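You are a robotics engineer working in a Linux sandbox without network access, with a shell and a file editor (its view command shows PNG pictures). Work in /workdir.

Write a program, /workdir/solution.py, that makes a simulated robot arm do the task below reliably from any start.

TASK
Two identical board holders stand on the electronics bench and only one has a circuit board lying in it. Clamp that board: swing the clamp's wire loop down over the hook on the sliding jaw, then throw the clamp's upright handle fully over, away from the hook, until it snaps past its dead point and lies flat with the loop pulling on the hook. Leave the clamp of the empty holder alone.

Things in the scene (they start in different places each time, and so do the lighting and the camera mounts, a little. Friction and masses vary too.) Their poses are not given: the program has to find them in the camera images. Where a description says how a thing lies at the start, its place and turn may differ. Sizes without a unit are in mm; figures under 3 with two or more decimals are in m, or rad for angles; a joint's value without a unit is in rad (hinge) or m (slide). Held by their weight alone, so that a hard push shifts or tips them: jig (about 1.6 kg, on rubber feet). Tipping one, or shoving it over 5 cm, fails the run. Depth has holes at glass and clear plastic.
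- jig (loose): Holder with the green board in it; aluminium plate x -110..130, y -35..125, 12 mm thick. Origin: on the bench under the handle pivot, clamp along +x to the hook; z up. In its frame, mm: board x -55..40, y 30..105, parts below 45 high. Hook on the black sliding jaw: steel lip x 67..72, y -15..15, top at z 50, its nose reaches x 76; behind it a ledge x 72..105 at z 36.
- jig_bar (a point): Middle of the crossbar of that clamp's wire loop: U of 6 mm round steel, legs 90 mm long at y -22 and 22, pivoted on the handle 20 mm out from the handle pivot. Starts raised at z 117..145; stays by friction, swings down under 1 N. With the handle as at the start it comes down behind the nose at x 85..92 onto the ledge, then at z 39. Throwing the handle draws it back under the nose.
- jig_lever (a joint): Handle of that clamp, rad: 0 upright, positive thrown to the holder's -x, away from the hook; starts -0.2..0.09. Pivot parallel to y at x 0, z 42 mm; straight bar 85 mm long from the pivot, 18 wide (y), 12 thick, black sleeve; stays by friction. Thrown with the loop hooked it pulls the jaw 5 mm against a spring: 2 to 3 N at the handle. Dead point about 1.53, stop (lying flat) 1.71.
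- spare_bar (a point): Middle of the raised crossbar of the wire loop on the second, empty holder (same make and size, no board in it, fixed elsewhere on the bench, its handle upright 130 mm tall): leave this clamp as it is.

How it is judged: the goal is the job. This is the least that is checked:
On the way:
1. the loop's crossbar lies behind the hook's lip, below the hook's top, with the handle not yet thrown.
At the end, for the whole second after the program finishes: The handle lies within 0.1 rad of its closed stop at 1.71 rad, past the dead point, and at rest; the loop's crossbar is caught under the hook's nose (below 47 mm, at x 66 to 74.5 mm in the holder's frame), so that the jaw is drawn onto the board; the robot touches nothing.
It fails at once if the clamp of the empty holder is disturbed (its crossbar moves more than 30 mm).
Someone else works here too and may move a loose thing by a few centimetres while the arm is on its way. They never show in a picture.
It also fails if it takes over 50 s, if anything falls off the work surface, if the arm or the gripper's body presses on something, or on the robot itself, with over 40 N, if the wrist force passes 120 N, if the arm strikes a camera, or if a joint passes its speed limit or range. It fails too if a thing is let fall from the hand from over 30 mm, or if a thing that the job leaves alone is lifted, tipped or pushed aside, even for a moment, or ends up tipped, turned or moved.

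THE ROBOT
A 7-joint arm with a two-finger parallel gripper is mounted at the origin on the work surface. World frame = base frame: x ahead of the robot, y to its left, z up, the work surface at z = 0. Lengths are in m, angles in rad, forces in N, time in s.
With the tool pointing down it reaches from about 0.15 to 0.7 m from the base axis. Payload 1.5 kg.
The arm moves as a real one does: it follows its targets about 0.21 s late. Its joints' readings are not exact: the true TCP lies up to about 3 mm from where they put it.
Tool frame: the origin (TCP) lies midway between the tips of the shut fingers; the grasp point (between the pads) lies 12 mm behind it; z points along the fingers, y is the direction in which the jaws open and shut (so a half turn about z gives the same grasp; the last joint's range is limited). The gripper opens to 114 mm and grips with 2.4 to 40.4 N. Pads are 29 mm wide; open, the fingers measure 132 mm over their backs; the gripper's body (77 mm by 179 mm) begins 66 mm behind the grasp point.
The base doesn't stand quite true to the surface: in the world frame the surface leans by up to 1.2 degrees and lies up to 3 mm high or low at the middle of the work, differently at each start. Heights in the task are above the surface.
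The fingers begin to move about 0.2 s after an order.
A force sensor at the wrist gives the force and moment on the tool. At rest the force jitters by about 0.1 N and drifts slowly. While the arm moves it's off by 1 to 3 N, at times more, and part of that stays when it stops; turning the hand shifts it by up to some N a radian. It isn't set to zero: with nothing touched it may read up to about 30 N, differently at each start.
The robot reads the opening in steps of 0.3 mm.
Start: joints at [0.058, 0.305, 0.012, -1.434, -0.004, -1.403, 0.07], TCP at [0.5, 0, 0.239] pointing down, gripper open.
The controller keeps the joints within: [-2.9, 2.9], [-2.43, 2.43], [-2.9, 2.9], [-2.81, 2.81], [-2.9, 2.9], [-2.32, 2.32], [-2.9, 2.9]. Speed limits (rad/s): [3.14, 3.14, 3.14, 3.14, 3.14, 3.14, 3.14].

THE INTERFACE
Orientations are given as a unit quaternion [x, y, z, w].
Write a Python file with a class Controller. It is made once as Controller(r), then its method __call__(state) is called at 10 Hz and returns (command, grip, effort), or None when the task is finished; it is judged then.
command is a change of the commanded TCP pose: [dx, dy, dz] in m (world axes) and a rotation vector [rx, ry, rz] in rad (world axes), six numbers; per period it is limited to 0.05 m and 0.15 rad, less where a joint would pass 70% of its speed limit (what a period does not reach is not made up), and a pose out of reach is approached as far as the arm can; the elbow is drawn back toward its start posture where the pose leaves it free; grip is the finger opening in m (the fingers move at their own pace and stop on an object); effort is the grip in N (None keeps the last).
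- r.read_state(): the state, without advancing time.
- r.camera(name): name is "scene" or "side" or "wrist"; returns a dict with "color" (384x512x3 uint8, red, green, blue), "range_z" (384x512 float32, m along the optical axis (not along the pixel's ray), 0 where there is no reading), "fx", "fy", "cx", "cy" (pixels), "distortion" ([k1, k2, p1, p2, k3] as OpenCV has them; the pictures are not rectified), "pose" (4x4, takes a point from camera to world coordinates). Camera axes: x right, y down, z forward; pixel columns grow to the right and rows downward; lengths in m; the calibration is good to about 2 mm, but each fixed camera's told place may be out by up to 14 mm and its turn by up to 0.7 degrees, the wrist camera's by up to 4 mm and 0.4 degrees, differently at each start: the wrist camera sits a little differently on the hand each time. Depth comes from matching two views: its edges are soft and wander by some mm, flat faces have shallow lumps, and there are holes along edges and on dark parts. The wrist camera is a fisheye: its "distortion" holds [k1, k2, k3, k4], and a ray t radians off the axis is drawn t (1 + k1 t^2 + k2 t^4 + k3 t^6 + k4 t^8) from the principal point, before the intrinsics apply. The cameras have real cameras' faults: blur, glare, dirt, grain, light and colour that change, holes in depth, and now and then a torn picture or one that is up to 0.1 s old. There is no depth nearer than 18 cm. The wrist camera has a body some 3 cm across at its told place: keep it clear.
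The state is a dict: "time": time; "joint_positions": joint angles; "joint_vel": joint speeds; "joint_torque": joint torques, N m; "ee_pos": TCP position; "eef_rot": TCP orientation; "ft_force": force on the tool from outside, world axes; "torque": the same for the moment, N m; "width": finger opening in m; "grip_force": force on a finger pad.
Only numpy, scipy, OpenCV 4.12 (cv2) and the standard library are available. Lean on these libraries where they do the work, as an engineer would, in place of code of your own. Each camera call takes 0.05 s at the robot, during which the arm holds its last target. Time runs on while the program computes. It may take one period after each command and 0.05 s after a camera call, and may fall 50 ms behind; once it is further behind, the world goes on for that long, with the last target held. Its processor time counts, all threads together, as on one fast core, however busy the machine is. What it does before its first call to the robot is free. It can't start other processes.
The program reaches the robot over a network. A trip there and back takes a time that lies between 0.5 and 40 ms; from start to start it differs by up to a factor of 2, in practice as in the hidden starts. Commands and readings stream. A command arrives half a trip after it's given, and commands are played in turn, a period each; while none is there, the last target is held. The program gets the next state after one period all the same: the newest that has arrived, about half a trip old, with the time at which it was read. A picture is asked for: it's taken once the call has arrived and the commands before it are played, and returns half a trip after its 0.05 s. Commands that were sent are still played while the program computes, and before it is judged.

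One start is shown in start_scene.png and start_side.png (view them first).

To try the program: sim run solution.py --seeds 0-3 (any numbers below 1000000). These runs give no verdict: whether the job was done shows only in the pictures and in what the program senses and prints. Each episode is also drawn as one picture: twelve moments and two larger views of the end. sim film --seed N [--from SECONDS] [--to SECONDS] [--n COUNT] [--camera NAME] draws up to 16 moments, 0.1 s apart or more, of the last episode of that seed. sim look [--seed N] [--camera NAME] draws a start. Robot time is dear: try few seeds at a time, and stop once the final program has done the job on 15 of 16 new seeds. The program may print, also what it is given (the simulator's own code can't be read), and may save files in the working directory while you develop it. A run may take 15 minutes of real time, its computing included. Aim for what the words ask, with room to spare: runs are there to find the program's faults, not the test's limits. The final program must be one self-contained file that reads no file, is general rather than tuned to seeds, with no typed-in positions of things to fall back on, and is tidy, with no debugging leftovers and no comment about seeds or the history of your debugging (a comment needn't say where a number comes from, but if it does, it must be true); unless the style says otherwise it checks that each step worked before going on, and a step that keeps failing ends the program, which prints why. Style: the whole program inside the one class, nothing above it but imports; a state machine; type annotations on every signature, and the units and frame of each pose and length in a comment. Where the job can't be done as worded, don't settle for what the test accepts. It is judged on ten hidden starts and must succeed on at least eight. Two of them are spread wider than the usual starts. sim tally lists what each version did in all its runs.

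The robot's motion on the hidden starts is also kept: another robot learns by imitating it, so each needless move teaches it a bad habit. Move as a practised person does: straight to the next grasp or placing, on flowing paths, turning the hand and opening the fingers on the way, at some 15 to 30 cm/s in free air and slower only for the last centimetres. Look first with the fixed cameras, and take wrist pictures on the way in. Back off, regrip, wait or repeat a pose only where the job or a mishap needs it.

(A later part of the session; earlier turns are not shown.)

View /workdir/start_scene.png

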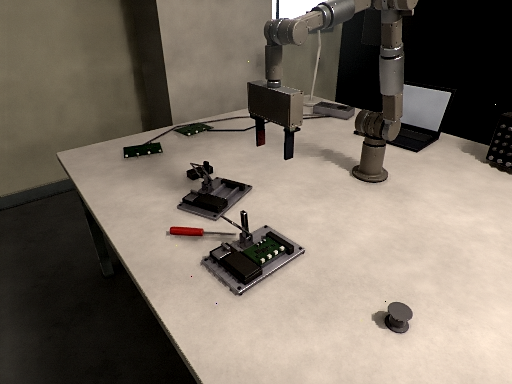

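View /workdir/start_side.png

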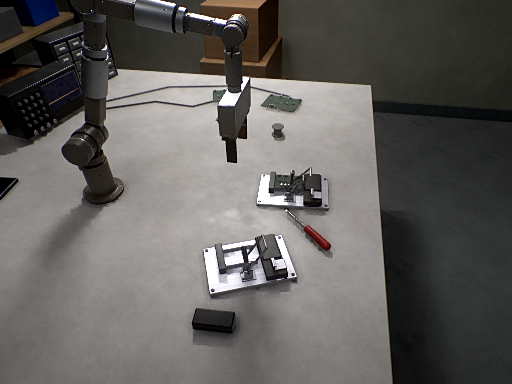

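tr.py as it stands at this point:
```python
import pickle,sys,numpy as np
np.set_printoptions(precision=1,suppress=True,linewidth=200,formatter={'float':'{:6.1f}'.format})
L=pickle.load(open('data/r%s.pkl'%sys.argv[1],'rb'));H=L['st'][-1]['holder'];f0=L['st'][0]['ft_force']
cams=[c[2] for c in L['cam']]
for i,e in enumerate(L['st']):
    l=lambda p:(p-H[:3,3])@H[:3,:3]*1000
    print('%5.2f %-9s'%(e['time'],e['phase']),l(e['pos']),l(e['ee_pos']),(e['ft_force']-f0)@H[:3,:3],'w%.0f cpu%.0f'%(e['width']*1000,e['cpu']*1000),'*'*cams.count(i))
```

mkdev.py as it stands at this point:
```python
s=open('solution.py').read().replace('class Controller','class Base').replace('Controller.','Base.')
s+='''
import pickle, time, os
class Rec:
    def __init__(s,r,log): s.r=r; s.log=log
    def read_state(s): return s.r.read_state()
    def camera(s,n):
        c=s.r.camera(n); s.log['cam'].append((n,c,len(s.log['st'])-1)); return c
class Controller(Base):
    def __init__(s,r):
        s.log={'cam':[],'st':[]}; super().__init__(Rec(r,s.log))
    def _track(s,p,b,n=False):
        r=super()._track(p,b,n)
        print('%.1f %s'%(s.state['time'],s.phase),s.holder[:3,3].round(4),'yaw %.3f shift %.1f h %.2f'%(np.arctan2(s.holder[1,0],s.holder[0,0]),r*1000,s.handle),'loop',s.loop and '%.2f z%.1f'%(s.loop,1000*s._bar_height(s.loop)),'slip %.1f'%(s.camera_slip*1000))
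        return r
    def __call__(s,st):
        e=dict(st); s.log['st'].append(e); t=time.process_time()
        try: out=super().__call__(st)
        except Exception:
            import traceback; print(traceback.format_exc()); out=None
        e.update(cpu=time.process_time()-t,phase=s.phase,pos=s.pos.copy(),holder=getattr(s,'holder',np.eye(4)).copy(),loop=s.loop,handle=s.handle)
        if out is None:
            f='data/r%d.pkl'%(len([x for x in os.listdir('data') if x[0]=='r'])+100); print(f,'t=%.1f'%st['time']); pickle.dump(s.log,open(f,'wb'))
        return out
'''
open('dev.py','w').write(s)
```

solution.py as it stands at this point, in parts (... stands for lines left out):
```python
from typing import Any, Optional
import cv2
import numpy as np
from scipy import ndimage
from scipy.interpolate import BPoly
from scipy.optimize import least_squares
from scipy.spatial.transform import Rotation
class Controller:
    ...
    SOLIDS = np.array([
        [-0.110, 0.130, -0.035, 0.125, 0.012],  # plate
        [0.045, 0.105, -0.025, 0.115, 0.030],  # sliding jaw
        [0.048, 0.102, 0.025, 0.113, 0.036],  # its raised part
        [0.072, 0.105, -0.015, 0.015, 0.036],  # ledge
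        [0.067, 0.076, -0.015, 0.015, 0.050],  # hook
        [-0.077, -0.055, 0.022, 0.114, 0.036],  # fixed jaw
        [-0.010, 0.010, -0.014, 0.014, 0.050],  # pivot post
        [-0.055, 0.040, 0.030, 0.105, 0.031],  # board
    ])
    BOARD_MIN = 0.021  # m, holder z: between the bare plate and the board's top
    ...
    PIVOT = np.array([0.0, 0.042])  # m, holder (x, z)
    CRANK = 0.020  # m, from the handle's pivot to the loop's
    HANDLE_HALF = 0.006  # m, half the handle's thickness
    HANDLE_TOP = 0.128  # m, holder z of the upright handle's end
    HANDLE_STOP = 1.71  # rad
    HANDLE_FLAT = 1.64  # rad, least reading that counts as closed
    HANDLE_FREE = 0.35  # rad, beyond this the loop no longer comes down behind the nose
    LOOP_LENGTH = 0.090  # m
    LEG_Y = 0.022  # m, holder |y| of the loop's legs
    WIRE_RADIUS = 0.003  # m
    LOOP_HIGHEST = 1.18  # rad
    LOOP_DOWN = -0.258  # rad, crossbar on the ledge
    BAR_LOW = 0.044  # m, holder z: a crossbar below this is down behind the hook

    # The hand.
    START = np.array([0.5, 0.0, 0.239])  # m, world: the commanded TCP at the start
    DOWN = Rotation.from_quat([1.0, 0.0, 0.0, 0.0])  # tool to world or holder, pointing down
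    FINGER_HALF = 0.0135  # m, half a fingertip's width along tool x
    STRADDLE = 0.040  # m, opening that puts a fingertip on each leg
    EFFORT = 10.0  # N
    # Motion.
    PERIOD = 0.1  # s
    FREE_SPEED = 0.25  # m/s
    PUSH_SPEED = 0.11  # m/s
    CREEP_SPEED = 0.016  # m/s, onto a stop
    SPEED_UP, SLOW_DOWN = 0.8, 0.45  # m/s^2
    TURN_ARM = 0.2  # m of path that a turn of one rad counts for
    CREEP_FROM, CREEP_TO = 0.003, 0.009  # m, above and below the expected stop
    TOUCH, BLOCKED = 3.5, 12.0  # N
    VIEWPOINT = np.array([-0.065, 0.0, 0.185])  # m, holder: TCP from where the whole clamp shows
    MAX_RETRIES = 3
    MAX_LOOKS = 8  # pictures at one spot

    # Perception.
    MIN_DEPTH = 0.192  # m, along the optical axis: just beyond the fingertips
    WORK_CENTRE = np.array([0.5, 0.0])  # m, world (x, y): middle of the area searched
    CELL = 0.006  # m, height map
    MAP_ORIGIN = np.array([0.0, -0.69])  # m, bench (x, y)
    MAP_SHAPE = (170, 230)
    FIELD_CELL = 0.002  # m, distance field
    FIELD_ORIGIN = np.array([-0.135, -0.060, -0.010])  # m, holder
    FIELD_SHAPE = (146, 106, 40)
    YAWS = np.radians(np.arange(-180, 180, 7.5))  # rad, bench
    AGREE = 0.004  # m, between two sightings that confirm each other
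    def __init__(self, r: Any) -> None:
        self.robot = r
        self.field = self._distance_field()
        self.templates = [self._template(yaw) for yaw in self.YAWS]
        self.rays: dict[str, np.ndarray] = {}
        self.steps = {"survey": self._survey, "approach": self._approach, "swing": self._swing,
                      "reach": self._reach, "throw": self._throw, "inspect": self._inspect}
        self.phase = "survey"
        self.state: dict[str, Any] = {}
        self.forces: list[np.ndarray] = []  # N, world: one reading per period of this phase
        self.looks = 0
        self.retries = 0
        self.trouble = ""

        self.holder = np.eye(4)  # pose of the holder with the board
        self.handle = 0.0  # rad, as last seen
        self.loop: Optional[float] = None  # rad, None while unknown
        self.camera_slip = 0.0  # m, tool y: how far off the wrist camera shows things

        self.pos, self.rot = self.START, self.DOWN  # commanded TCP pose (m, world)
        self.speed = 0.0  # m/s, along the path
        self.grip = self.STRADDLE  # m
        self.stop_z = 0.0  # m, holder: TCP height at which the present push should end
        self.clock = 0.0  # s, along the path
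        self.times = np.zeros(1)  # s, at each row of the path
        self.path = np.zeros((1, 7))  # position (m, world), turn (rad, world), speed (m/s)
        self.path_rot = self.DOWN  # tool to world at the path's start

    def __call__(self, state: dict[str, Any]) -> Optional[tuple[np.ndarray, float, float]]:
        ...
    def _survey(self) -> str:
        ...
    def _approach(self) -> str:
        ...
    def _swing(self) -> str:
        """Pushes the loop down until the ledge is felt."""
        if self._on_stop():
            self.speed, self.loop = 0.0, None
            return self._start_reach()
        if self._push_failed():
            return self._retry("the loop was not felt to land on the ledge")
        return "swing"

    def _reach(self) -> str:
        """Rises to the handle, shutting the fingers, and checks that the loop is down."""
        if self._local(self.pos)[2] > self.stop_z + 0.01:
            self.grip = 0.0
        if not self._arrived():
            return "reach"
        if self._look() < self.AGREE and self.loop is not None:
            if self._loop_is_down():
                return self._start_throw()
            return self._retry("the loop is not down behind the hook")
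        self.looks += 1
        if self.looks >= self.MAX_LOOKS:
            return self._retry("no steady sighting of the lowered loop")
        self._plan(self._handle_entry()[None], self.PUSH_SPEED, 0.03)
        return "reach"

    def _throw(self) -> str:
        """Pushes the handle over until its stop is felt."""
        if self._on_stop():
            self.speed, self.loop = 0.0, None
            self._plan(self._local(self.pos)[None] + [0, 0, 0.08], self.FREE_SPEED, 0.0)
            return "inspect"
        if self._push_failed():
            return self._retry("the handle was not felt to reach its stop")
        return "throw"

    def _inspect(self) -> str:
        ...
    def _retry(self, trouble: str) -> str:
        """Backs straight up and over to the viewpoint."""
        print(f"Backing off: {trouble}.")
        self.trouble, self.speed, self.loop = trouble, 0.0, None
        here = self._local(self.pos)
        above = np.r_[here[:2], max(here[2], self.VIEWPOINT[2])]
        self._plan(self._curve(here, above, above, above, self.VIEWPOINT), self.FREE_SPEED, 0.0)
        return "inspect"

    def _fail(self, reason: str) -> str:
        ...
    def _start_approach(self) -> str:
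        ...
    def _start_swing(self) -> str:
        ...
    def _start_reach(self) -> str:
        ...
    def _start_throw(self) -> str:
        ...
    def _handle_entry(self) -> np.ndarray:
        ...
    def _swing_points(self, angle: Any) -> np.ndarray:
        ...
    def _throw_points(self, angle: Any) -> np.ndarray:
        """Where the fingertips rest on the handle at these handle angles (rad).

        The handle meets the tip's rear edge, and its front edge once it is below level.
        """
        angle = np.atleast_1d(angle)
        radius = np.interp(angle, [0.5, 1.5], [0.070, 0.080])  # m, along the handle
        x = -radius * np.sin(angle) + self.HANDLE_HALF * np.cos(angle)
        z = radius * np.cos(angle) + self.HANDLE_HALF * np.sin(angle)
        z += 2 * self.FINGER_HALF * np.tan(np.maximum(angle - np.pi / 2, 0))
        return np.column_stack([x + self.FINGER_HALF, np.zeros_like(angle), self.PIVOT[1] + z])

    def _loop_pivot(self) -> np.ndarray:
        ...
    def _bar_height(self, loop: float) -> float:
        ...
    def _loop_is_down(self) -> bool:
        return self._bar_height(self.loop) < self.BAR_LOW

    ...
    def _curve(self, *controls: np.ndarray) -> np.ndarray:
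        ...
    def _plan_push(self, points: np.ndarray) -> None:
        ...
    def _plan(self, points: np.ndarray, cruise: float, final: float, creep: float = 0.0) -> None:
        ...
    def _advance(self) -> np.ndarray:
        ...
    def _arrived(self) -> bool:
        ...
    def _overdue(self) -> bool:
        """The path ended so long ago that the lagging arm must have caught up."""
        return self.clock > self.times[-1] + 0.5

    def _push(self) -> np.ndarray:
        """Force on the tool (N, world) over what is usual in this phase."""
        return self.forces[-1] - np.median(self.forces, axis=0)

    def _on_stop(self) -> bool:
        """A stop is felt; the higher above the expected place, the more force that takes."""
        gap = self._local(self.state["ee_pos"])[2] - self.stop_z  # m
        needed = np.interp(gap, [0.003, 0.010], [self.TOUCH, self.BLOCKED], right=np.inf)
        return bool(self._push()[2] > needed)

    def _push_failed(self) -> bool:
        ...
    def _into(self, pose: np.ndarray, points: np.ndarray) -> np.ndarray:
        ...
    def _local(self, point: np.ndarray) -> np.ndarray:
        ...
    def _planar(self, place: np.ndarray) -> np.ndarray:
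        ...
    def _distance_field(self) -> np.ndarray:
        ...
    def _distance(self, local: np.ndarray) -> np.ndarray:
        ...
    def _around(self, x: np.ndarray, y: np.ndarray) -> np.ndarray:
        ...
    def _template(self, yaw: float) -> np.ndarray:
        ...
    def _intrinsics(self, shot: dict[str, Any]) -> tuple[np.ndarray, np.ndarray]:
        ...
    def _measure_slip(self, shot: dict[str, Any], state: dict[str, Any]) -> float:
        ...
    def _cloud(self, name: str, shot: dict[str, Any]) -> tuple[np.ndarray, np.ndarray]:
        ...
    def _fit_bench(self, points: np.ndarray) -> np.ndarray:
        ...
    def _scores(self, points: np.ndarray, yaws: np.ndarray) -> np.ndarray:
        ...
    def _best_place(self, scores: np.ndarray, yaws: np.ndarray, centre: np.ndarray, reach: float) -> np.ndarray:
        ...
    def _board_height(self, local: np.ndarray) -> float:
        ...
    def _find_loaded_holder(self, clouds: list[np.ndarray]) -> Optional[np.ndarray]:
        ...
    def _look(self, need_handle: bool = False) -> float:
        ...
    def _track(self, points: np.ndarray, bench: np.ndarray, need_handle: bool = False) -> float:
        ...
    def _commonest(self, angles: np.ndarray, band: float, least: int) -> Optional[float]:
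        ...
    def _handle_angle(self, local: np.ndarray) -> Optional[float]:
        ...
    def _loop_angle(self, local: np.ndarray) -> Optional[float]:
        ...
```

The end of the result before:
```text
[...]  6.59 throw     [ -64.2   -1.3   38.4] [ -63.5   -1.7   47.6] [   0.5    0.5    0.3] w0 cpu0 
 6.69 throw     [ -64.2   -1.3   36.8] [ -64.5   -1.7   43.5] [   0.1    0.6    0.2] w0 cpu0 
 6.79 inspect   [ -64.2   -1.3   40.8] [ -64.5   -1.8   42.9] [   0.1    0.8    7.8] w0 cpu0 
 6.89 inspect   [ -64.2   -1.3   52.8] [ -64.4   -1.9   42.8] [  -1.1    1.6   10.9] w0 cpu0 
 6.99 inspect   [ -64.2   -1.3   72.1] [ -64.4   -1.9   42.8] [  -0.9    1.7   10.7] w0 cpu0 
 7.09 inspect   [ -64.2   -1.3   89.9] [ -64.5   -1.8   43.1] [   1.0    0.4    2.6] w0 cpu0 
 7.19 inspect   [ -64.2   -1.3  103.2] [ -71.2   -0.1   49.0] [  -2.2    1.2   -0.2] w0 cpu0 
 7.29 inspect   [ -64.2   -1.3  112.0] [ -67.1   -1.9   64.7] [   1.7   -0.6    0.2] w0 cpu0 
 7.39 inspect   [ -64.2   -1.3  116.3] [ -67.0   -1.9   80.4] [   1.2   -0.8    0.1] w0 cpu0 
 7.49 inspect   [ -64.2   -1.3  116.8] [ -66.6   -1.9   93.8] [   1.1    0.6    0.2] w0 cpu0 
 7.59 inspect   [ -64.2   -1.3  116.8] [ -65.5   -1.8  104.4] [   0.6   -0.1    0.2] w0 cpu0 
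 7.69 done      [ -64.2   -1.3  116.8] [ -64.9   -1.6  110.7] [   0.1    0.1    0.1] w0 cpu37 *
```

```bash
cd /workdir; python3 tr.py 103 | sed -n '1,52p'; python3 tr.py 102 | head -16; python3 -c "
import pickle,numpy as np
np.set_printoptions(precision=2,suppress=True)
for n in (100,101,103):
  L=pickle.load(open('data/r%d.pkl'%n,'rb'))
  for e in L['st'][::8]: print(n,e['ee_pos'],np.hypot(*e['ee_pos'][:2]).round(3),e['joint_positions'])
"; sim film --seed 3 --from 1.6 --to 6.4 --n 16 --camera wrist
```

View /workdir/pics/film_14_5.png

```text
 0.00 approach  [ 109.5  133.6  235.8] [ 112.1  140.9  236.0] [   0.0    0.0    0.0] w114 cpu382 ***
 0.62 approach  [ 104.8  123.0  232.7] [ 112.2  140.9  236.1] [  -0.1   -0.1    0.1] w114 cpu1 
 0.72 approach  [  96.9  105.5  227.4] [ 112.2  140.6  236.5] [  -0.2    1.0   -0.4] w114 cpu0 
 0.82 approach  [  87.1   83.5  220.9] [ 110.9  134.5  236.1] [   0.3    1.1   -0.3] w108 cpu37 *
 0.97 approach  [  77.4   61.7  213.5] [ 102.4  114.4  230.6] [   0.3    0.4   -0.5] w91 cpu0 
 1.07 approach  [  67.8   40.3  204.8] [  96.5  101.6  226.4] [   0.0    0.2   -0.6] w80 cpu0 
 1.18 approach  [  58.6   19.6  194.2] [  88.9   84.0  220.8] [   0.4    0.2    0.2] w68 cpu0 
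 1.27 approach  [  42.8   10.2  180.9] [  80.0   63.5  213.8] [  -0.2    0.2   -0.2] w57 cpu38 *
 1.43 approach  [  33.2    4.5  166.6] [  65.8   30.9  201.0] [   1.0   -0.4    0.5] w42 cpu0 
 1.53 approach  [  29.1    2.0  153.8] [  56.1   18.3  192.6] [  -0.3   -1.5    0.1] w40 cpu1 
 1.63 approach  [  28.2    1.5  144.6] [  46.3   11.7  181.2] [  -0.6   -0.4    0.4] w40 cpu0 
 1.73 swing     [  30.5    1.2  134.9] [  37.5    5.4  168.8] [   0.8   -0.7    0.4] w40 cpu42 *
 1.89 swing     [  34.5    0.9  124.7] [  29.2    1.2  154.5] [  -0.7   -0.2   -0.5] w40 cpu0 
 1.99 swing     [  41.5    0.9  116.3] [  29.7    0.3  146.5] [  -0.1    0.3    0.2] w40 cpu0 
 2.09 swing     [  49.6    1.0  108.9] [  31.2    0.0  136.9] [  -0.5   -0.1    0.2] w40 cpu0 
 2.19 swing     [  57.4    1.1  101.1] [  35.4    0.2  127.1] [  -0.4    0.3   -0.6] w40 cpu0 
 2.29 swing     [  63.9    1.3   92.3] [  41.4    0.8  117.1] [   0.4   -0.1    0.0] w40 cpu0 
 2.39 swing     [  69.2    1.3   82.6] [  47.5    1.9  108.4] [  -1.0   -0.1    1.1] w40 cpu0 
 2.49 swing     [  73.0    1.4   72.3] [  55.6    2.9  100.4] [  -0.6   -0.3   -0.3] w40 cpu0 
 2.59 swing     [  74.9    1.5   62.1] [  62.9    2.3   92.0] [   0.4   -0.3   -0.8] w40 cpu0 
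 2.69 swing     [  74.2    1.4   55.6] [  68.0    2.0   82.6] [   0.6   -0.1   -0.6] w40 cpu0 
 2.79 swing     [  73.6    1.4   53.2] [  72.1    1.7   73.2] [   0.0   -0.5   -0.2] w40 cpu0 
 2.89 swing     [  73.1    1.4   51.7] [  75.8    0.9   65.5] [   0.1   -0.1   -0.4] w40 cpu0 
 2.99 swing     [  72.9    1.4   50.1] [  75.4    1.0   59.1] [  -0.1   -0.0   -0.4] w40 cpu0 
 3.09 swing     [  72.9    1.4   48.5] [  74.6    1.1   55.1] [  -0.8   -0.0   -0.3] w40 cpu0 
 3.19 swing     [  72.9    1.4   46.9] [  73.9    1.2   52.4] [  -0.3    0.0   -0.3] w40 cpu0 
 3.29 swing     [  72.9    1.4   45.3] [  73.5    1.3   50.4] [  -0.2   -0.2   -0.2] w40 cpu0 
 3.39 swing     [  72.9    1.4   43.7] [  73.2    1.3   48.5] [  -0.3   -0.3   -0.2] w40 cpu0 
 3.49 swing     [  72.9    1.4   42.1] [  73.1    1.4   46.8] [  -0.1   -0.1    0.3] w40 cpu0 
 3.59 swing     [  72.9    1.4   42.0] [  73.2    1.1   45.5] [  -0.1   -0.2    1.3] w40 cpu0 
 3.69 reach     [  73.4    1.4   45.9] [  73.0    1.1   44.7] [  -0.0    0.2    5.9] w40 cpu0 
 3.79 reach     [  74.0    1.4   57.9] [  73.0    1.1   44.5] [  -0.1    0.2    7.9] w40 cpu0 
 3.89 reach     [  71.2    1.4   76.6] [  73.0    1.1   44.5] [   0.2    0.3    7.9] w40 cpu0 
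 3.99 reach     [  63.9    1.3   91.6] [  72.3    1.5   45.8] [   1.6   -0.8   -0.5] w40 cpu0 
 4.09 reach     [  57.3    1.1   99.1] [  67.1    3.3   55.2] [  -0.9    0.4   -0.2] w40 cpu0 
 4.19 throw     [  47.9   -0.2  104.6] [  68.0    2.7   70.0] [   1.6   -0.0   -0.5] w40 cpu46 *
 4.35 throw     [  37.7   -0.4  108.7] [  61.2    2.3   89.3] [  -0.2   -0.6   -0.4] w28 cpu0 
 4.45 throw     [  27.0   -0.7  111.1] [  58.0    0.9   97.7] [   0.3   -0.1    0.6] w17 cpu0 
 4.55 throw     [  16.1   -0.9  111.8] [  49.3   -0.0  103.3] [   0.1    0.6    0.1] w5 cpu0 
 4.65 throw     [   5.1   -1.1  110.8] [  39.2   -0.7  107.2] [   0.2    0.1    0.2] w1 cpu0 
 4.75 throw     [  -5.5   -1.4  108.2] [  28.9   -0.8  109.7] [   1.2    0.0   -1.0] w0 cpu0 
 4.85 throw     [ -15.9   -1.6  104.4] [  18.2   -1.0  110.5] [   1.2    0.6   -2.1] w0 cpu0 
 4.95 throw     [ -25.9   -1.8  100.0] [   7.2   -1.1  109.7] [   0.5    0.4   -1.0] w0 cpu0 
 5.05 throw     [ -35.1   -2.0   94.0] [  -3.5   -1.4  107.4] [   1.4   -0.2   -0.9] w0 cpu0 
 5.15 throw     [ -43.4   -2.2   86.7] [ -14.0   -1.7  104.0] [   1.4    0.2   -0.2] w0 cpu0 
 5.25 throw     [ -50.4   -2.3   78.3] [ -24.0   -2.0   99.4] [   1.3   -0.8    0.2] w0 cpu1 
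 5.35 throw     [ -56.2   -2.4   69.0] [ -32.0   -2.2   93.7] [   2.9    0.3    0.4] w0 cpu0 
 5.45 throw     [ -60.7   -2.5   58.9] [ -39.9   -2.4   86.8] [   3.0    0.1    0.9] w0 cpu0 
 5.55 throw     [ -62.9   -2.6   49.4] [ -47.3   -2.6   79.1] [   3.0   -0.2    0.2] w0 cpu0 
 5.65 throw     [ -63.3   -2.6   44.0] [ -53.4   -2.8   70.9] [   2.3    0.2    1.5] w0 cpu0 
 5.75 throw     [ -63.3   -2.6   42.1] [ -58.4   -2.9   61.7] [   1.6    0.3    1.2] w0 cpu0 
 5.85 throw     [ -63.2   -2.6   40.5] [ -61.7   -2.9   53.2] [   0.5   -0.1    0.4] w0 cpu0 
 0.00 approach  [  51.9  -21.4  235.7] [  52.9  -19.4  235.0] [   0.0    0.0    0.0] w114 cpu385 ***
 0.62 approach  [  42.3  -17.3  229.7] [  52.9  -19.4  235.0] [  -0.0    0.1   -0.2] w114 cpu0 
 0.72 approach  [  27.2  -10.9  218.4] [  52.8  -19.5  235.4] [   0.6    0.1    0.4] w114 cpu0 
 0.82 approach  [  10.9   -3.9  201.7] [  49.1  -19.2  233.1] [   0.7    0.0    1.2] w108 cpu38 *
 0.98 approach  [   0.6    0.5  184.6] [  33.8  -14.9  223.2] [  -0.4   -0.4    1.3] w90 cpu0 
 1.08 approach  [  -4.4    2.7  169.6] [  25.1   -8.4  214.3] [   1.4   -0.5    0.4] w79 cpu0 
 1.18 approach  [  -6.0    3.3  158.3] [  13.2   -3.4  201.2] [  -0.7   -1.0   -0.4] w67 cpu0 
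 1.28 approach  [   5.4    0.7  159.9] [   3.6    0.3  186.5] [   0.1   -1.2   -0.1] w56 cpu39 *
 1.44 approach  [  12.0   -0.8  155.0] [  -5.2    2.9  168.4] [  -0.8   -0.0   -1.3] w41 cpu0 
 1.54 swing     [  14.4   -0.7  145.3] [  -1.8    2.8  164.2] [  -0.1   -0.2   -0.1] w40 cpu46 *
 1.70 swing     [  18.3   -0.6  135.0] [   6.0    0.7  157.0] [   0.1   -0.7   -0.1] w40 cpu1 
 1.80 swing     [  25.0   -0.4  126.4] [  10.5    0.2  152.1] [  -0.3   -0.4    0.2] w40 cpu0 
 1.90 swing     [  34.3   -0.2  120.5] [  14.5    0.1  145.1] [  -0.4   -0.6    1.1] w40 cpu0 
 2.00 swing     [  42.6   -0.1  113.3] [  19.8   -0.1  136.6] [  -0.9    0.1   -0.1] w40 cpu0 
 2.10 swing     [  50.7    0.1  105.9] [  25.1   -1.3  127.6] [  -0.0   -0.2   -0.5] w40 cpu0 
 2.20 swing     [  58.0    0.2   97.7] [  31.8   -2.0  120.5] [  -0.9   -0.1   -0.3] w40 cpu0 
100 [0.5  0.   0.24] 0.5 [ 0.06  0.3   0.01 -1.43  0.   -1.4   0.07]
100 [0.54 0.08 0.19] 0.549 [ 0.18  0.44  0.03 -1.37 -0.01 -1.34  0.39]
100 [0.56 0.08 0.13] 0.567 [ 0.19  0.54  0.03 -1.39 -0.02 -1.24  0.46]
100 [0.61 0.07 0.08] 0.61 [ 0.15  0.66  0.04 -1.31 -0.03 -1.19  0.44]
100 [0.61 0.07 0.05] 0.614 [ 0.14  0.7   0.05 -1.33 -0.04 -1.13  0.44]
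100 [0.6  0.07 0.06] 0.607 [ 0.14  0.69  0.05 -1.33 -0.04 -1.16  0.44]
100 [0.57 0.08 0.11] 0.574 [ 0.17  0.56  0.04 -1.41 -0.03 -1.2   0.46]
100 [0.51 0.1  0.1 ] 0.519 [ 0.24  0.46  0.02 -1.61 -0.01 -1.09  0.5 ]
100 [0.48 0.1  0.05] 0.488 [ 0.28  0.46  0.   -1.76 -0.   -0.94  0.52]
100 [0.48 0.1  0.05] 0.487 [ 0.29  0.47 -0.01 -1.76  0.   -0.93  0.52]
100 [0.48 0.1  0.12] 0.488 [ 0.29  0.38 -0.01 -1.67  0.   -1.11  0.52]
101 [0.5  0.   0.24] 0.5 [ 0.06  0.3   0.01 -1.43  0.   -1.4   0.07]
101 [ 0.53 -0.12  0.23] 0.541 [-0.14  0.41 -0.02 -1.33  0.01 -1.4  -0.13]
101 [ 0.57 -0.31  0.19] 0.648 [-0.46  0.68  0.01 -0.98  0.01 -1.48 -0.34]
101 [ 0.6  -0.34  0.12] 0.684 [-0.5   0.82  0.05 -0.93 -0.02 -1.41 -0.34]
101 [ 0.64 -0.34  0.05] 0.731 [-0.49  0.97  0.1  -0.8  -0.06 -1.38 -0.3 ]
101 [ 0.63 -0.34  0.05] 0.72 [-0.49  0.96  0.11 -0.83 -0.07 -1.38 -0.29]
101 [ 0.57 -0.33  0.1 ] 0.658 [-0.53  0.75  0.07 -1.11 -0.03 -1.29 -0.35]
101 [ 0.51 -0.33  0.05] 0.608 [-0.55  0.69  0.04 -1.38 -0.01 -1.08 -0.38]
101 [ 0.51 -0.33  0.06] 0.604 [-0.55  0.67  0.04 -1.36 -0.02 -1.12 -0.39]
103 [0.5  0.   0.24] 0.501 [ 0.06  0.3   0.01 -1.43  0.   -1.4   0.07]
103 [ 0.46 -0.11  0.2 ] 0.472 [-0.11  0.26 -0.06 -1.59  0.02 -1.27 -0.21]
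103 [ 0.44 -0.14  0.12] 0.459 [-0.18  0.31 -0.08 -1.77  0.04 -1.04 -0.33]
103 [ 0.47 -0.14  0.06] 0.491 [-0.18  0.45 -0.05 -1.76  0.04 -0.91 -0.31]
103 [ 0.47 -0.14  0.04] 0.49 [-0.19  0.46 -0.04 -1.78  0.04 -0.89 -0.31]
103 [ 0.43 -0.14  0.11] 0.448 [-0.2   0.3  -0.06 -1.82  0.04 -1.01 -0.34]
103 [ 0.35 -0.14  0.08] 0.379 [-0.23  0.21 -0.1  -2.05  0.05 -0.87 -0.42]
103 [ 0.33 -0.15  0.03] 0.365 [-0.24  0.26 -0.11 -2.13  0.06 -0.74 -0.45]
103 [ 0.33 -0.14  0.09] 0.362 [-0.23  0.17 -0.11 -2.06  0.04 -0.91 -0.43]
picture: /workdir/pics/part_0_3.png
```

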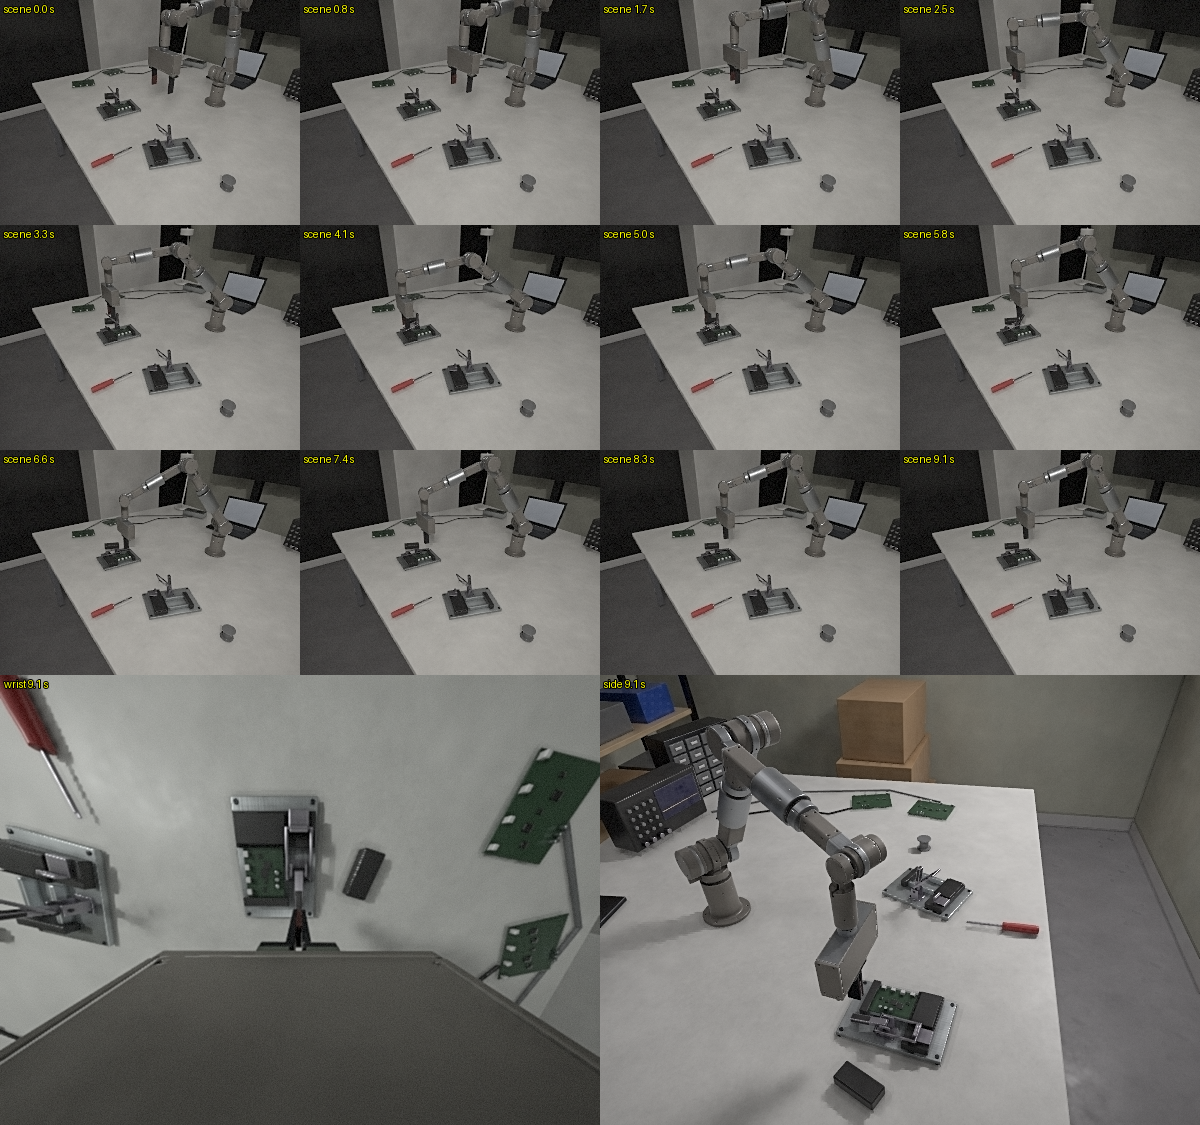

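```bash
cd /workdir; python3 tr.py 103 | sed -n '52,64p'; python3 tr.py 102 | sed -n '22,34p;52,60p'
```

View /workdir/pics/part_0_3.png

```text
 5.85 throw     [ -63.2   -2.6   40.5] [ -61.7   -2.9   53.2] [   0.5   -0.1    0.4] w0 cpu0 
 5.95 throw     [ -63.2   -2.6   38.9] [ -63.5   -2.9   47.2] [   0.5    0.1    0.3] w0 cpu0 
 6.05 throw     [ -63.2   -2.6   37.3] [ -64.1   -3.0   43.4] [  -0.0    0.1    0.6] w0 cpu0 
 6.15 throw     [ -63.2   -2.6   35.7] [ -64.3   -3.1   40.9] [  -0.2    0.0   -0.1] w0 cpu0 
 6.25 throw     [ -63.2   -2.6   34.1] [ -64.2   -3.2   38.9] [  -0.3    0.1    0.1] w0 cpu0 
 6.35 throw     [ -63.2   -2.6   32.5] [ -63.8   -3.0   37.1] [  -0.1    0.4   -0.3] w0 cpu1 
 6.45 inspect   [ -63.2   -2.6   36.5] [ -63.7   -2.9   36.2] [  -0.5    0.2    7.3] w0 cpu0 
 6.55 inspect   [ -63.2   -2.6   48.5] [ -63.7   -3.0   35.9] [  -1.5    1.0   14.3] w0 cpu0 
 6.65 inspect   [ -63.2   -2.6   67.9] [ -63.7   -3.0   35.9] [  -1.0    0.9   13.6] w0 cpu0 
 6.75 inspect   [ -63.2   -2.6   85.7] [ -65.1   -2.1   37.6] [   0.7    0.6   -0.6] w0 cpu1 
 6.85 inspect   [ -63.2   -2.6   99.0] [ -68.7   -0.3   47.4] [  -0.5    0.2   -1.4] w0 cpu0 
 6.95 inspect   [ -63.2   -2.6  107.8] [ -65.7   -1.1   62.4] [   0.7    0.4   -1.0] w0 cpu0 
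 7.05 inspect   [ -63.2   -2.6  112.1] [ -65.5   -1.3   77.7] [   0.4    0.1    0.1] w0 cpu0 
 2.80 swing     [  71.2    0.4   52.6] [  71.7    1.0   70.0] [  -0.4   -0.5   -0.9] w40 cpu0 
 2.90 swing     [  70.7    0.4   51.1] [  73.7    1.4   62.9] [  -0.5    0.0   -0.3] w40 cpu0 
 3.00 swing     [  70.6    0.4   49.5] [  72.9    1.1   57.4] [   0.2   -0.5    0.1] w40 cpu0 
 3.10 swing     [  70.6    0.4   47.9] [  72.1    0.9   54.1] [  -0.0   -0.2   -0.2] w40 cpu1 
 3.20 swing     [  70.7    0.4   46.3] [  71.5    0.7   51.7] [  -0.1   -0.5    0.2] w40 cpu0 
 3.30 swing     [  70.7    0.4   44.7] [  71.3    0.7   49.9] [   0.2   -0.4    1.0] w40 cpu0 
 3.40 reach     [  70.6    0.4   48.7] [  71.3    0.8   48.6] [  -0.1   -0.0    3.8] w40 cpu0 
 3.50 reach     [  69.6    0.4   60.7] [  71.2    0.8   48.2] [   0.0    0.3    7.5] w40 cpu0 
 3.60 reach     [  65.1    0.3   79.5] [  71.2    0.8   48.2] [   0.1    0.2    7.4] w40 cpu0 
 3.70 reach     [  57.3    0.2   95.6] [  70.5    0.7   49.2] [   2.8   -0.1   -0.0] w40 cpu0 
 3.80 reach     [  47.9    0.0  105.2] [  62.6   -2.1   57.8] [  -1.1   -0.5    0.3] w40 cpu0 
 3.90 throw     [  37.6   -1.2  108.7] [  62.9   -1.2   73.7] [   1.0    0.4    0.1] w40 cpu52 *
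 4.06 throw     [  26.9   -1.4  111.1] [  54.3    0.5   96.7] [   0.9   -0.3   -0.2] w28 cpu0 
 5.86 inspect   [ -63.0   -3.0   39.6] [ -63.8   -2.2   38.8] [  -0.6   -0.3    4.1] w0 cpu0 
 5.96 inspect   [ -63.0   -3.0   51.6] [ -63.8   -2.3   38.5] [  -1.4    0.6   10.7] w0 cpu0 
 6.06 inspect   [ -63.0   -3.0   71.0] [ -63.8   -2.3   38.5] [  -1.0    0.6   10.2] w0 cpu0 
 6.16 inspect   [ -63.0   -3.0   88.8] [ -65.5   -3.3   40.2] [  -0.0    0.1   -0.9] w0 cpu0 
 6.26 inspect   [ -63.0   -3.0  102.1] [ -68.6   -5.1   50.2] [  -0.0   -1.4   -0.5] w0 cpu0 
 6.36 inspect   [ -63.0   -3.0  110.9] [ -65.7   -3.8   65.4] [  -0.1    0.7   -0.3] w0 cpu0 
 6.46 inspect   [ -63.0   -3.0  115.2] [ -65.6   -3.8   80.7] [   0.1    0.1    0.4] w0 cpu0 
 6.56 inspect   [ -63.0   -3.0  115.6] [ -65.4   -3.7   93.4] [   0.8   -0.4   -0.2] w0 cpu0 
 6.66 inspect   [ -63.0   -3.0  115.6] [ -65.2   -3.7  102.9] [  -0.4   -1.0   -0.3] w0 cpu0
```

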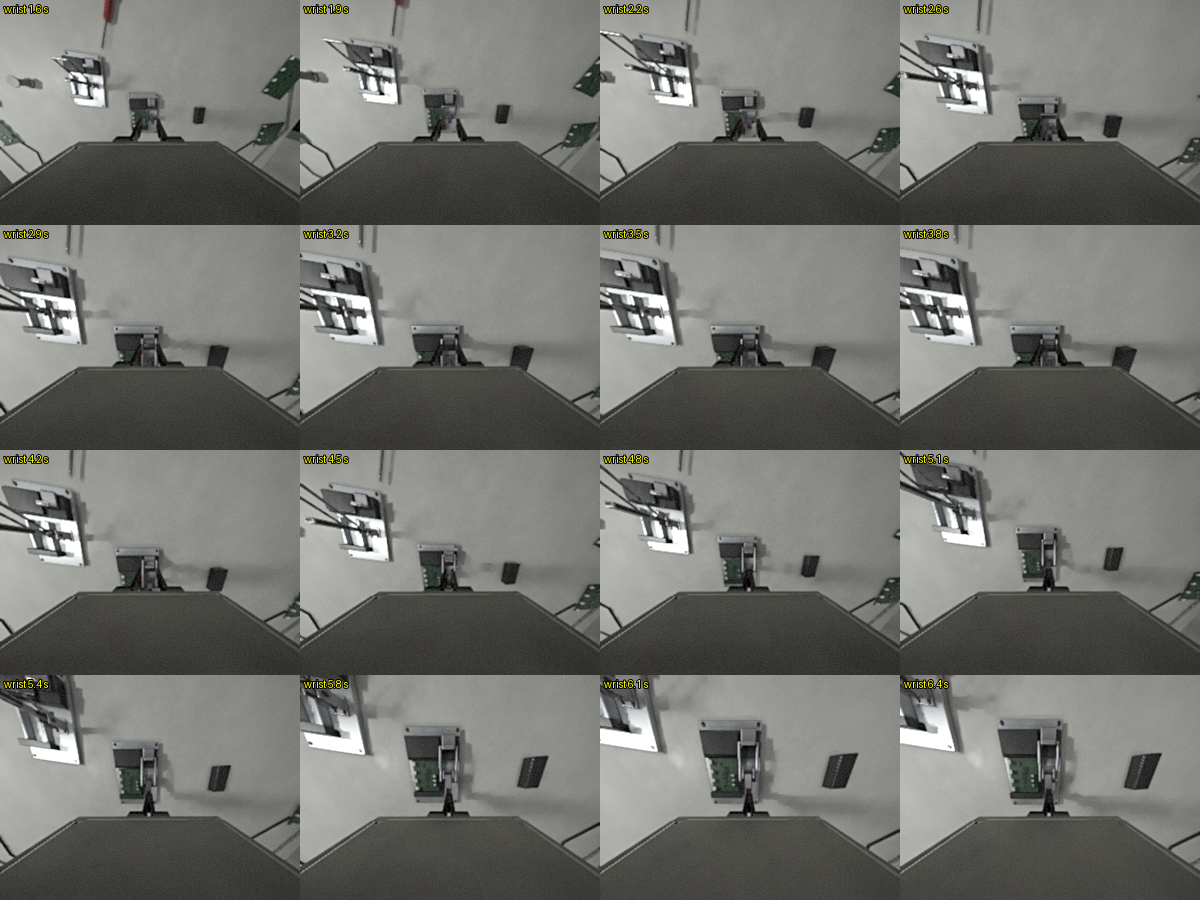

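```bash
cd /workdir; python3 - <<'E'
s=open('solution.py').read()
def rep(a,b):
    global s
    assert s.count(a)==1,a
    s=s.replace(a,b)
rep("0.003, 0.009  #","0.003, 0.013  #")
rep("        self.path = np.zeros((1, 7))  # position (m, world), turn (rad, world), speed (m/s)\n",
"        # Rows of position (m, world), turn since the path's start (rad, world) and speed (m/s).\n        self.path = np.r_[self.START, np.zeros(4)][None]\n")
rep("shows things\n","shows things\n        self.height_trim = 0.0  # m, holder z: how far above the seen height things are felt\n")
rep("""        if self._on_stop():
            self.speed, self.loop = 0.0, None
            return self._start_reach()""","""        if self._on_stop():
            self.height_trim = self._gap() + self.GIVE
            self.speed, self.loop = 0.0, None
            return self._start_reach()""")
rep("    VIEWPOINT =","    GIVE = 0.0015  # m, how far the hand sinks before a stop is felt\n    VIEWPOINT =")
rep("""        if self._local(self.pos)[2] > self.stop_z + 0.01:
""","""        if self.clock > 1.5 * self.PERIOD:  # the fingers then move once they are off the legs
""")
rep("""        return np.column_stack([x + self.FINGER_HALF, np.zeros_like(angle), self.PIVOT[1] + z])""",
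"""        z += self.PIVOT[1] + self.height_trim
        return np.column_stack([x + self.FINGER_HALF, np.zeros_like(angle), z])""")
rep("""    def _on_stop(self)""",'''    def _gap(self) -> float:
        """Height (m, holder z) of the TCP above where the present push should end."""
        return float(self._local(self.state["ee_pos"])[2] - self.stop_z)

    def _on_stop(self)''')
rep("""        gap = self._local(self.state["ee_pos"])[2] - self.stop_z  # m
        needed = np.interp(gap,""","""        needed = np.interp(self._gap(),""")
rep("self.trouble, self.speed, self.loop = trouble, 0.0, None","self.trouble, self.speed, self.loop, self.height_trim = trouble, 0.0, None, 0.0")
open('solution.py','w').write(s)
E
python3 mkdev.py
inj(){ cp dev.py inj.py; cat >> inj.py <<E
    def $1(s):
        if not getattr(s,'hit',0):
            s.hit=1; s.holder=s.holder.copy(); s.holder[:3,3]+=s.holder[:3,:3]@np.array($2)
        return super().$1()
E
echo "== $1 $2"; sim run inj.py --seeds $3-$3 | grep -v approach; }
inj _start_swing "[0,.006,0]" 6; inj _start_swing "[0,-.016,0]" 7; inj _start_swing "[.03,.0,0]" 8;  inj _start_throw "[0,-.03,0]" 9
```

```text
== _start_swing [0,.006,0]
seed 6: ran (8.98 s, 0.33 s of it while the program computed)
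  peaks (forces smoothed over 0.04 s; joint_speed as a share of its limit): {'wrist_N': 13.98, 'joint_speed': 0.15}
  printed:
    0.0 survey [0.5375 0.1668 0.0082] yaw -0.072 shift 11.3 h -0.15 loop 0.72 z121.0 slip 2.0
    4.4 reach [0.5385 0.1643 0.0075] yaw -0.064 shift 7.9 h -0.17 loop -0.24 z39.9 slip 2.0
    4.5 reach [0.5381 0.1641 0.0075] yaw -0.065 shift 0.5 h -0.17 loop -0.24 z40.0 slip 2.0
    7.6 inspect [0.5351 0.1671 0.0077] yaw -0.082 shift 4.2 h 1.70 loop 0.02 z40.8 slip 2.0
    Clamped: handle at 1.70 rad, crossbar under the hook's nose.
    data/r104.pkl t=7.6
seed 6 drawn, picture: /workdir/pics/film_17_6.png
1 run
== _start_swing [0,-.016,0]
seed 7: ran (8.98 s, 0.36 s of it while the program computed)
  peaks (forces smoothed over 0.04 s; joint_speed as a share of its limit): {'wrist_N': 9.84, 'joint_speed': 0.16}
  printed:
    0.0 survey [ 0.572  -0.174   0.0035] yaw -0.145 shift 15.1 h -0.04 loop 0.85 z129.5 slip -0.2
    4.4 reach [ 0.5692 -0.1786  0.0026] yaw -0.147 shift 14.2 h -0.08 loop -0.24 z41.0 slip -0.2
    4.7 reach [ 0.5686 -0.1765  0.0028] yaw -0.158 shift 2.3 h -0.08 loop -0.23 z41.0 slip -0.2
    7.6 inspect [ 0.5659 -0.1749  0.0028] yaw -0.161 shift 3.1 h 1.71 loop 0.02 z40.7 slip -0.2
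    Clamped: handle at 1.71 rad, crossbar under the hook's nose.
    data/r105.pkl t=7.6
seed 7 drawn, picture: /workdir/pics/film_18_7.png
1 run
== _start_swing [.03,.0,0]
seed 8: ran (9.52 s, 0.33 s of it while the program computed)
  peaks (forces smoothed over 0.04 s; joint_speed as a share of its limit): {'wrist_N': 19.63, 'joint_speed': 0.17}; upsets: ['jig was moved 16 mm at 1.7 s']
  printed:
    0.0 survey [0.5672 0.1778 0.0015] yaw 0.172 shift 16.4 h -0.06 loop 0.85 z129.5 slip -0.8
    5.0 reach [0.5765 0.1898 0.0014] yaw 0.179 shift 29.9 h -0.08 loop -0.25 z39.3 slip -0.8
    5.4 reach [0.5765 0.1895 0.0014] yaw 0.178 shift 0.5 h -0.08 loop -0.25 z39.8 slip -0.8
    8.2 inspect [0.5732 0.1895 0.0017] yaw 0.164 shift 3.3 h 1.70 loop 0.03 z42.3 slip -0.8
    Clamped: handle at 1.70 rad, crossbar under the hook's nose.
    data/r106.pkl t=8.2
seed 8 drawn, picture: /workdir/pics/film_19_8.png
1 run
== _start_throw [0,-.03,0]
seed 9: ran (15.06 s, 0.33 s of it while the program computed)
  peaks (forces smoothed over 0.04 s; joint_speed as a share of its limit): {'wrist_N': 8.82, 'joint_speed': 0.17}; upsets: ['jig was moved 22 mm at 1.8 s']
  printed:
    0.0 survey [ 0.5929 -0.1804  0.0049] yaw 0.182 shift 12.3 h -0.07 loop 0.87 z130.8 slip 2.0
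    5.0 reach [ 0.5715 -0.1946  0.0034] yaw 0.178 shift 1.5 h -0.10 loop -0.25 z39.6 slip 2.0
    Backing off: the handle was not felt to reach its stop.
    9.6 inspect [ 0.5716 -0.193   0.0047] yaw 0.169 shift 31.6 h -0.06 loop -0.26 z39.2 slip 2.0
    10.6 reach [ 0.5705 -0.1936  0.0036] yaw 0.167 shift 1.7 h -0.06 loop -0.25 z39.9 slip 2.0
    13.7 inspect [ 0.5681 -0.1943  0.0045] yaw 0.163 shift 2.6 h 1.71 loop 0.01 z40.5 slip 2.0
    Clamped: handle at 1.71 rad, crossbar under the hook's nose.
    data/r107.pkl t=13.7
seed 9 drawn, picture: /workdir/pics/film_20_9.png
1 run
```

```bash
cd /workdir; python3 - <<'E'
s=open('solution.py').read()
def rep(a,b):
    global s
    assert s.count(a)==1,a
    s=s.replace(a,b)
rep("""    BAR_LOW = 0.044  # m, holder z: a crossbar below this is down behind the hook
""","""    BAR_LOW = 0.044  # m, holder z: a crossbar below this will slide under the nose
    BAR_CAUGHT = 0.047  # m, holder z: with the handle flat, one below this is under the nose
""")
rep("""        return self._bar_height(self.loop) < self.BAR_LOW""","""        limit = self.BAR_CAUGHT if self.handle > self.HANDLE_FLAT else self.BAR_LOW
        return self._bar_height(self.loop) < limit""")
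open('solution.py','w').write(s)
import pickle,numpy as np
for n,t in((102,1.2),(103,1.0),(106,1.7),(107,1.8)):
    S=pickle.load(open('data/r%d.pkl'%n,'rb'))['st'];T=[e['time'] for e in S];H=S[0]['holder']
    p=np.array([np.interp(t,T,[e['ee_pos'][k] for e in S]) for k in range(3)]);l=(p-H[:3,3])@H[:3,:3]
    print(n,t,l.round(3),np.linalg.norm(l).round(3),'gate look at',[e['time'] for e in S if e['phase']=='swing'][0])
E
python3 mkdev.py; sim run dev.py --seeds 100-105 | grep -v picture
```

```text
102 1.2 [ 0.027 -0.006  0.199] 0.201 gate look at 1.5417
103 1.0 [0.088 0.13  0.23 ] 0.278 gate look at 1.7333
106 1.7 [-0.001 -0.028  0.19 ] 0.192 gate look at 1.9833
107 1.8 [0.006 0.02  0.186] 0.187 gate look at 2.4333
seed 100: ran (8.21 s, 0.34 s of it while the program computed)
  peaks (forces smoothed over 0.04 s; joint_speed as a share of its limit): {'wrist_N': 10.62, 'joint_speed': 0.2}
  printed:
    0.0 survey [0.5425 0.0739 0.0015] yaw -0.275 shift 12.1 h -0.13 loop 0.88 z131.0 slip 0.2
    0.8 approach [0.5425 0.0739 0.0014] yaw -0.274 shift 0.1 h -0.14 loop 0.88 z131.1 slip 0.2
    1.3 approach [0.5423 0.0739 0.0013] yaw -0.276 shift 0.2 h -0.15 loop 0.87 z130.7 slip 0.2
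    1.5 approach [0.5423 0.0735 0.0013] yaw -0.268 shift 0.4 h -0.15 loop 0.88 z130.9 slip 0.2
    3.9 reach [0.542  0.0733 0.0012] yaw -0.271 shift 0.6 h -0.15 loop -0.24 z40.1 slip 0.2
    6.8 inspect [0.5396 0.0754 0.0016] yaw -0.285 shift 3.2 h 1.70 loop 0.02 z40.8 slip 0.2
    Clamped: handle at 1.70 rad, crossbar under the hook's nose.
    data/r108.pkl t=6.8
seed 101: ran (8.22 s, 0.33 s of it while the program computed)
  peaks (forces smoothed over 0.04 s; joint_speed as a share of its limit): {'wrist_N': 12.37, 'joint_speed': 0.15}
  printed:
    0.0 survey [ 0.5306 -0.0609  0.0021] yaw 0.066 shift 17.9 h -0.16 loop 0.85 z129.6 slip 1.0
    0.8 approach [ 0.531  -0.061   0.0022] yaw 0.062 shift 0.6 h -0.13 loop 0.86 z129.9 slip 1.0
    1.3 approach [ 0.5298 -0.0632  0.0019] yaw 0.064 shift 2.6 h -0.15 loop 0.86 z129.9 slip 1.0
    1.4 approach [ 0.53   -0.0633  0.0019] yaw 0.065 shift 0.2 h -0.15 loop 0.86 z129.7 slip 1.0
    3.9 reach [ 0.5305 -0.065   0.0017] yaw 0.072 shift 1.8 h -0.15 loop -0.25 z39.6 slip 1.0
    6.9 inspect [ 0.5272 -0.063   0.0019] yaw 0.047 shift 3.9 h 1.70 loop 0.01 z40.2 slip 1.0
    Clamped: handle at 1.70 rad, crossbar under the hook's nose.
    data/r109.pkl t=6.9
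seed 102: ran (8.17 s, 0.33 s of it while the program computed)
  peaks (forces smoothed over 0.04 s; joint_speed as a share of its limit): {'wrist_N': 11.61, 'joint_speed': 0.16}; upsets: ['jig was moved 26 mm at 1.1 s']
  printed:
    0.0 survey [ 0.5369  0.1599 -0.0023] yaw -0.114 shift 18.7 h -0.12 loop 0.75 z123.2 slip 0.0
    0.8 approach [ 0.5374  0.1598 -0.0022] yaw -0.113 shift 0.5 h -0.12 loop 0.76 z123.7 slip 0.0
    1.3 approach [ 0.513   0.1684 -0.0022] yaw -0.121 shift 25.8 h -0.15 loop 0.77 z124.4 slip 0.0
    1.7 approach [ 0.5127  0.1678 -0.0021] yaw -0.113 shift 0.7 h -0.16 loop 0.77 z124.1 slip 0.0
    1.9 approach [ 0.5135  0.1672 -0.002 ] yaw -0.110 shift 0.9 h -0.15 loop 0.77 z124.3 slip 0.0
    4.0 reach [ 0.5133  0.1664 -0.0021] yaw -0.110 shift 0.9 h -0.15 loop -0.25 z39.8 slip 0.0
    6.8 inspect [ 0.5106  0.1682 -0.0018] yaw -0.120 shift 3.2 h 1.71 loop 0.01 z40.5 slip 0.0
    Clamped: handle at 1.71 rad, crossbar under the hook's nose.
    data/r110.pkl t=6.8
seed 103: ran (9.37 s, 0.34 s of it while the program computed)
  peaks (forces smoothed over 0.04 s; joint_speed as a share of its limit): {'wrist_N': 11.62, 'joint_speed': 0.21}; upsets: ['jig was moved 18 mm at 1.9 s']
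  printed:
    0.0 survey [ 0.4577 -0.3499 -0.0009] yaw 0.229 shift 14.0 h -0.08 loop 0.84 z129.2 slip 2.5
    0.8 approach [ 0.4578 -0.3499 -0.0009] yaw 0.232 shift 0.3 h -0.08 loop 0.85 z129.3 slip 2.5
    1.3 approach [ 0.4575 -0.3506 -0.0007] yaw 0.230 shift 0.9 h -0.08 loop 0.85 z129.6 slip 2.5
    1.8 approach [ 0.4568 -0.351  -0.0008] yaw 0.224 shift 1.1 h -0.08 loop 0.86 z129.9 slip 2.5
    2.2 approach [ 0.4562 -0.3704 -0.001 ] yaw 0.226 shift 19.4 h -0.09 loop 0.87 z130.4 slip 2.5
    2.7 approach [ 0.4558 -0.3713 -0.0013] yaw 0.221 shift 1.4 h -0.09 loop 0.87 z130.7 slip 2.5
    5.0 reach [ 0.4564 -0.3721 -0.0016] yaw 0.225 shift 1.0 h -0.09 loop -0.25 z39.5 slip 2.5
    8.0 inspect [ 0.4527 -0.3721 -0.0015] yaw 0.209 shift 3.7 h 1.71 loop 0.02 z40.8 slip 2.5
    Clamped: handle at 1.71 rad, crossbar under the hook's nose.
    data/r111.pkl t=8.0
seed 104: ran (9.04 s, 0.38 s of it while the program computed)
  peaks (forces smoothed over 0.04 s; joint_speed as a share of its limit): {'wrist_N': 9.43, 'joint_speed': 0.19}
  printed:
    0.0 survey [0.6209 0.2461 0.0062] yaw -0.217 shift 19.5 h 0.05 loop 0.94 z134.6 slip -0.2
    0.9 approach [0.6195 0.2464 0.006 ] yaw -0.221 shift 1.4 h 0.04 loop 0.92 z133.3 slip -0.2
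    1.3 approach [0.6202 0.2466 0.0061] yaw -0.221 shift 0.7 h 0.04 loop 0.92 z133.5 slip -0.2
    1.8 approach [0.6204 0.2469 0.0058] yaw -0.220 shift 0.6 h 0.02 loop 0.93 z134.0 slip -0.2
    2.2 approach [0.6212 0.2465 0.0055] yaw -0.216 shift 1.0 h 0.03 loop 0.93 z134.3 slip -0.2
    4.8 reach [0.62   0.2462 0.0048] yaw -0.217 shift 1.4 h 0.03 loop -0.25 z39.8 slip -0.2
    7.7 inspect [0.6174 0.2484 0.0054] yaw -0.226 shift 3.4 h 1.71 loop 0.01 z40.1 slip -0.2
    Clamped: handle at 1.71 rad, crossbar under the hook's nose.
    data/r113.pkl t=7.7
seed 105: ran (8.89 s, 0.32 s of it while the program computed)
  peaks (forces smoothed over 0.04 s; joint_speed as a share of its limit): {'wrist_N': 11.63, 'joint_speed': 0.15}; upsets: ['jig was moved 29 mm at 1.7 s']
  printed:
    0.0 survey [0.5283 0.2242 0.0056] yaw 0.012 shift 16.5 h -0.10 loop 0.84 z128.7 slip 4.2
    0.8 approach [0.5284 0.2243 0.0057] yaw 0.007 shift 0.4 h -0.12 loop 0.84 z128.9 slip 4.2
    1.3 approach [0.5293 0.2241 0.0054] yaw 0.017 shift 1.2 h -0.11 loop 0.84 z128.7 slip 4.2
    1.7 approach [0.5519 0.2436 0.0048] yaw 0.010 shift 29.8 h -0.12 loop 0.84 z128.8 slip 4.2
    2.2 approach [0.553  0.242  0.0045] yaw 0.022 shift 2.0 h -0.12 loop 0.84 z129.1 slip 4.2
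    4.5 reach [0.5525 0.2411 0.0044] yaw 0.020 shift 1.2 h -0.12 loop -0.25 z39.5 slip 4.2
    7.5 inspect [0.5499 0.2433 0.0048] yaw 0.009 shift 3.5 h 1.70 loop 0.03 z42.1 slip 4.2
    Clamped: handle at 1.70 rad, crossbar under the hook's nose.
    data/r112.pkl t=7.5
6 run
```

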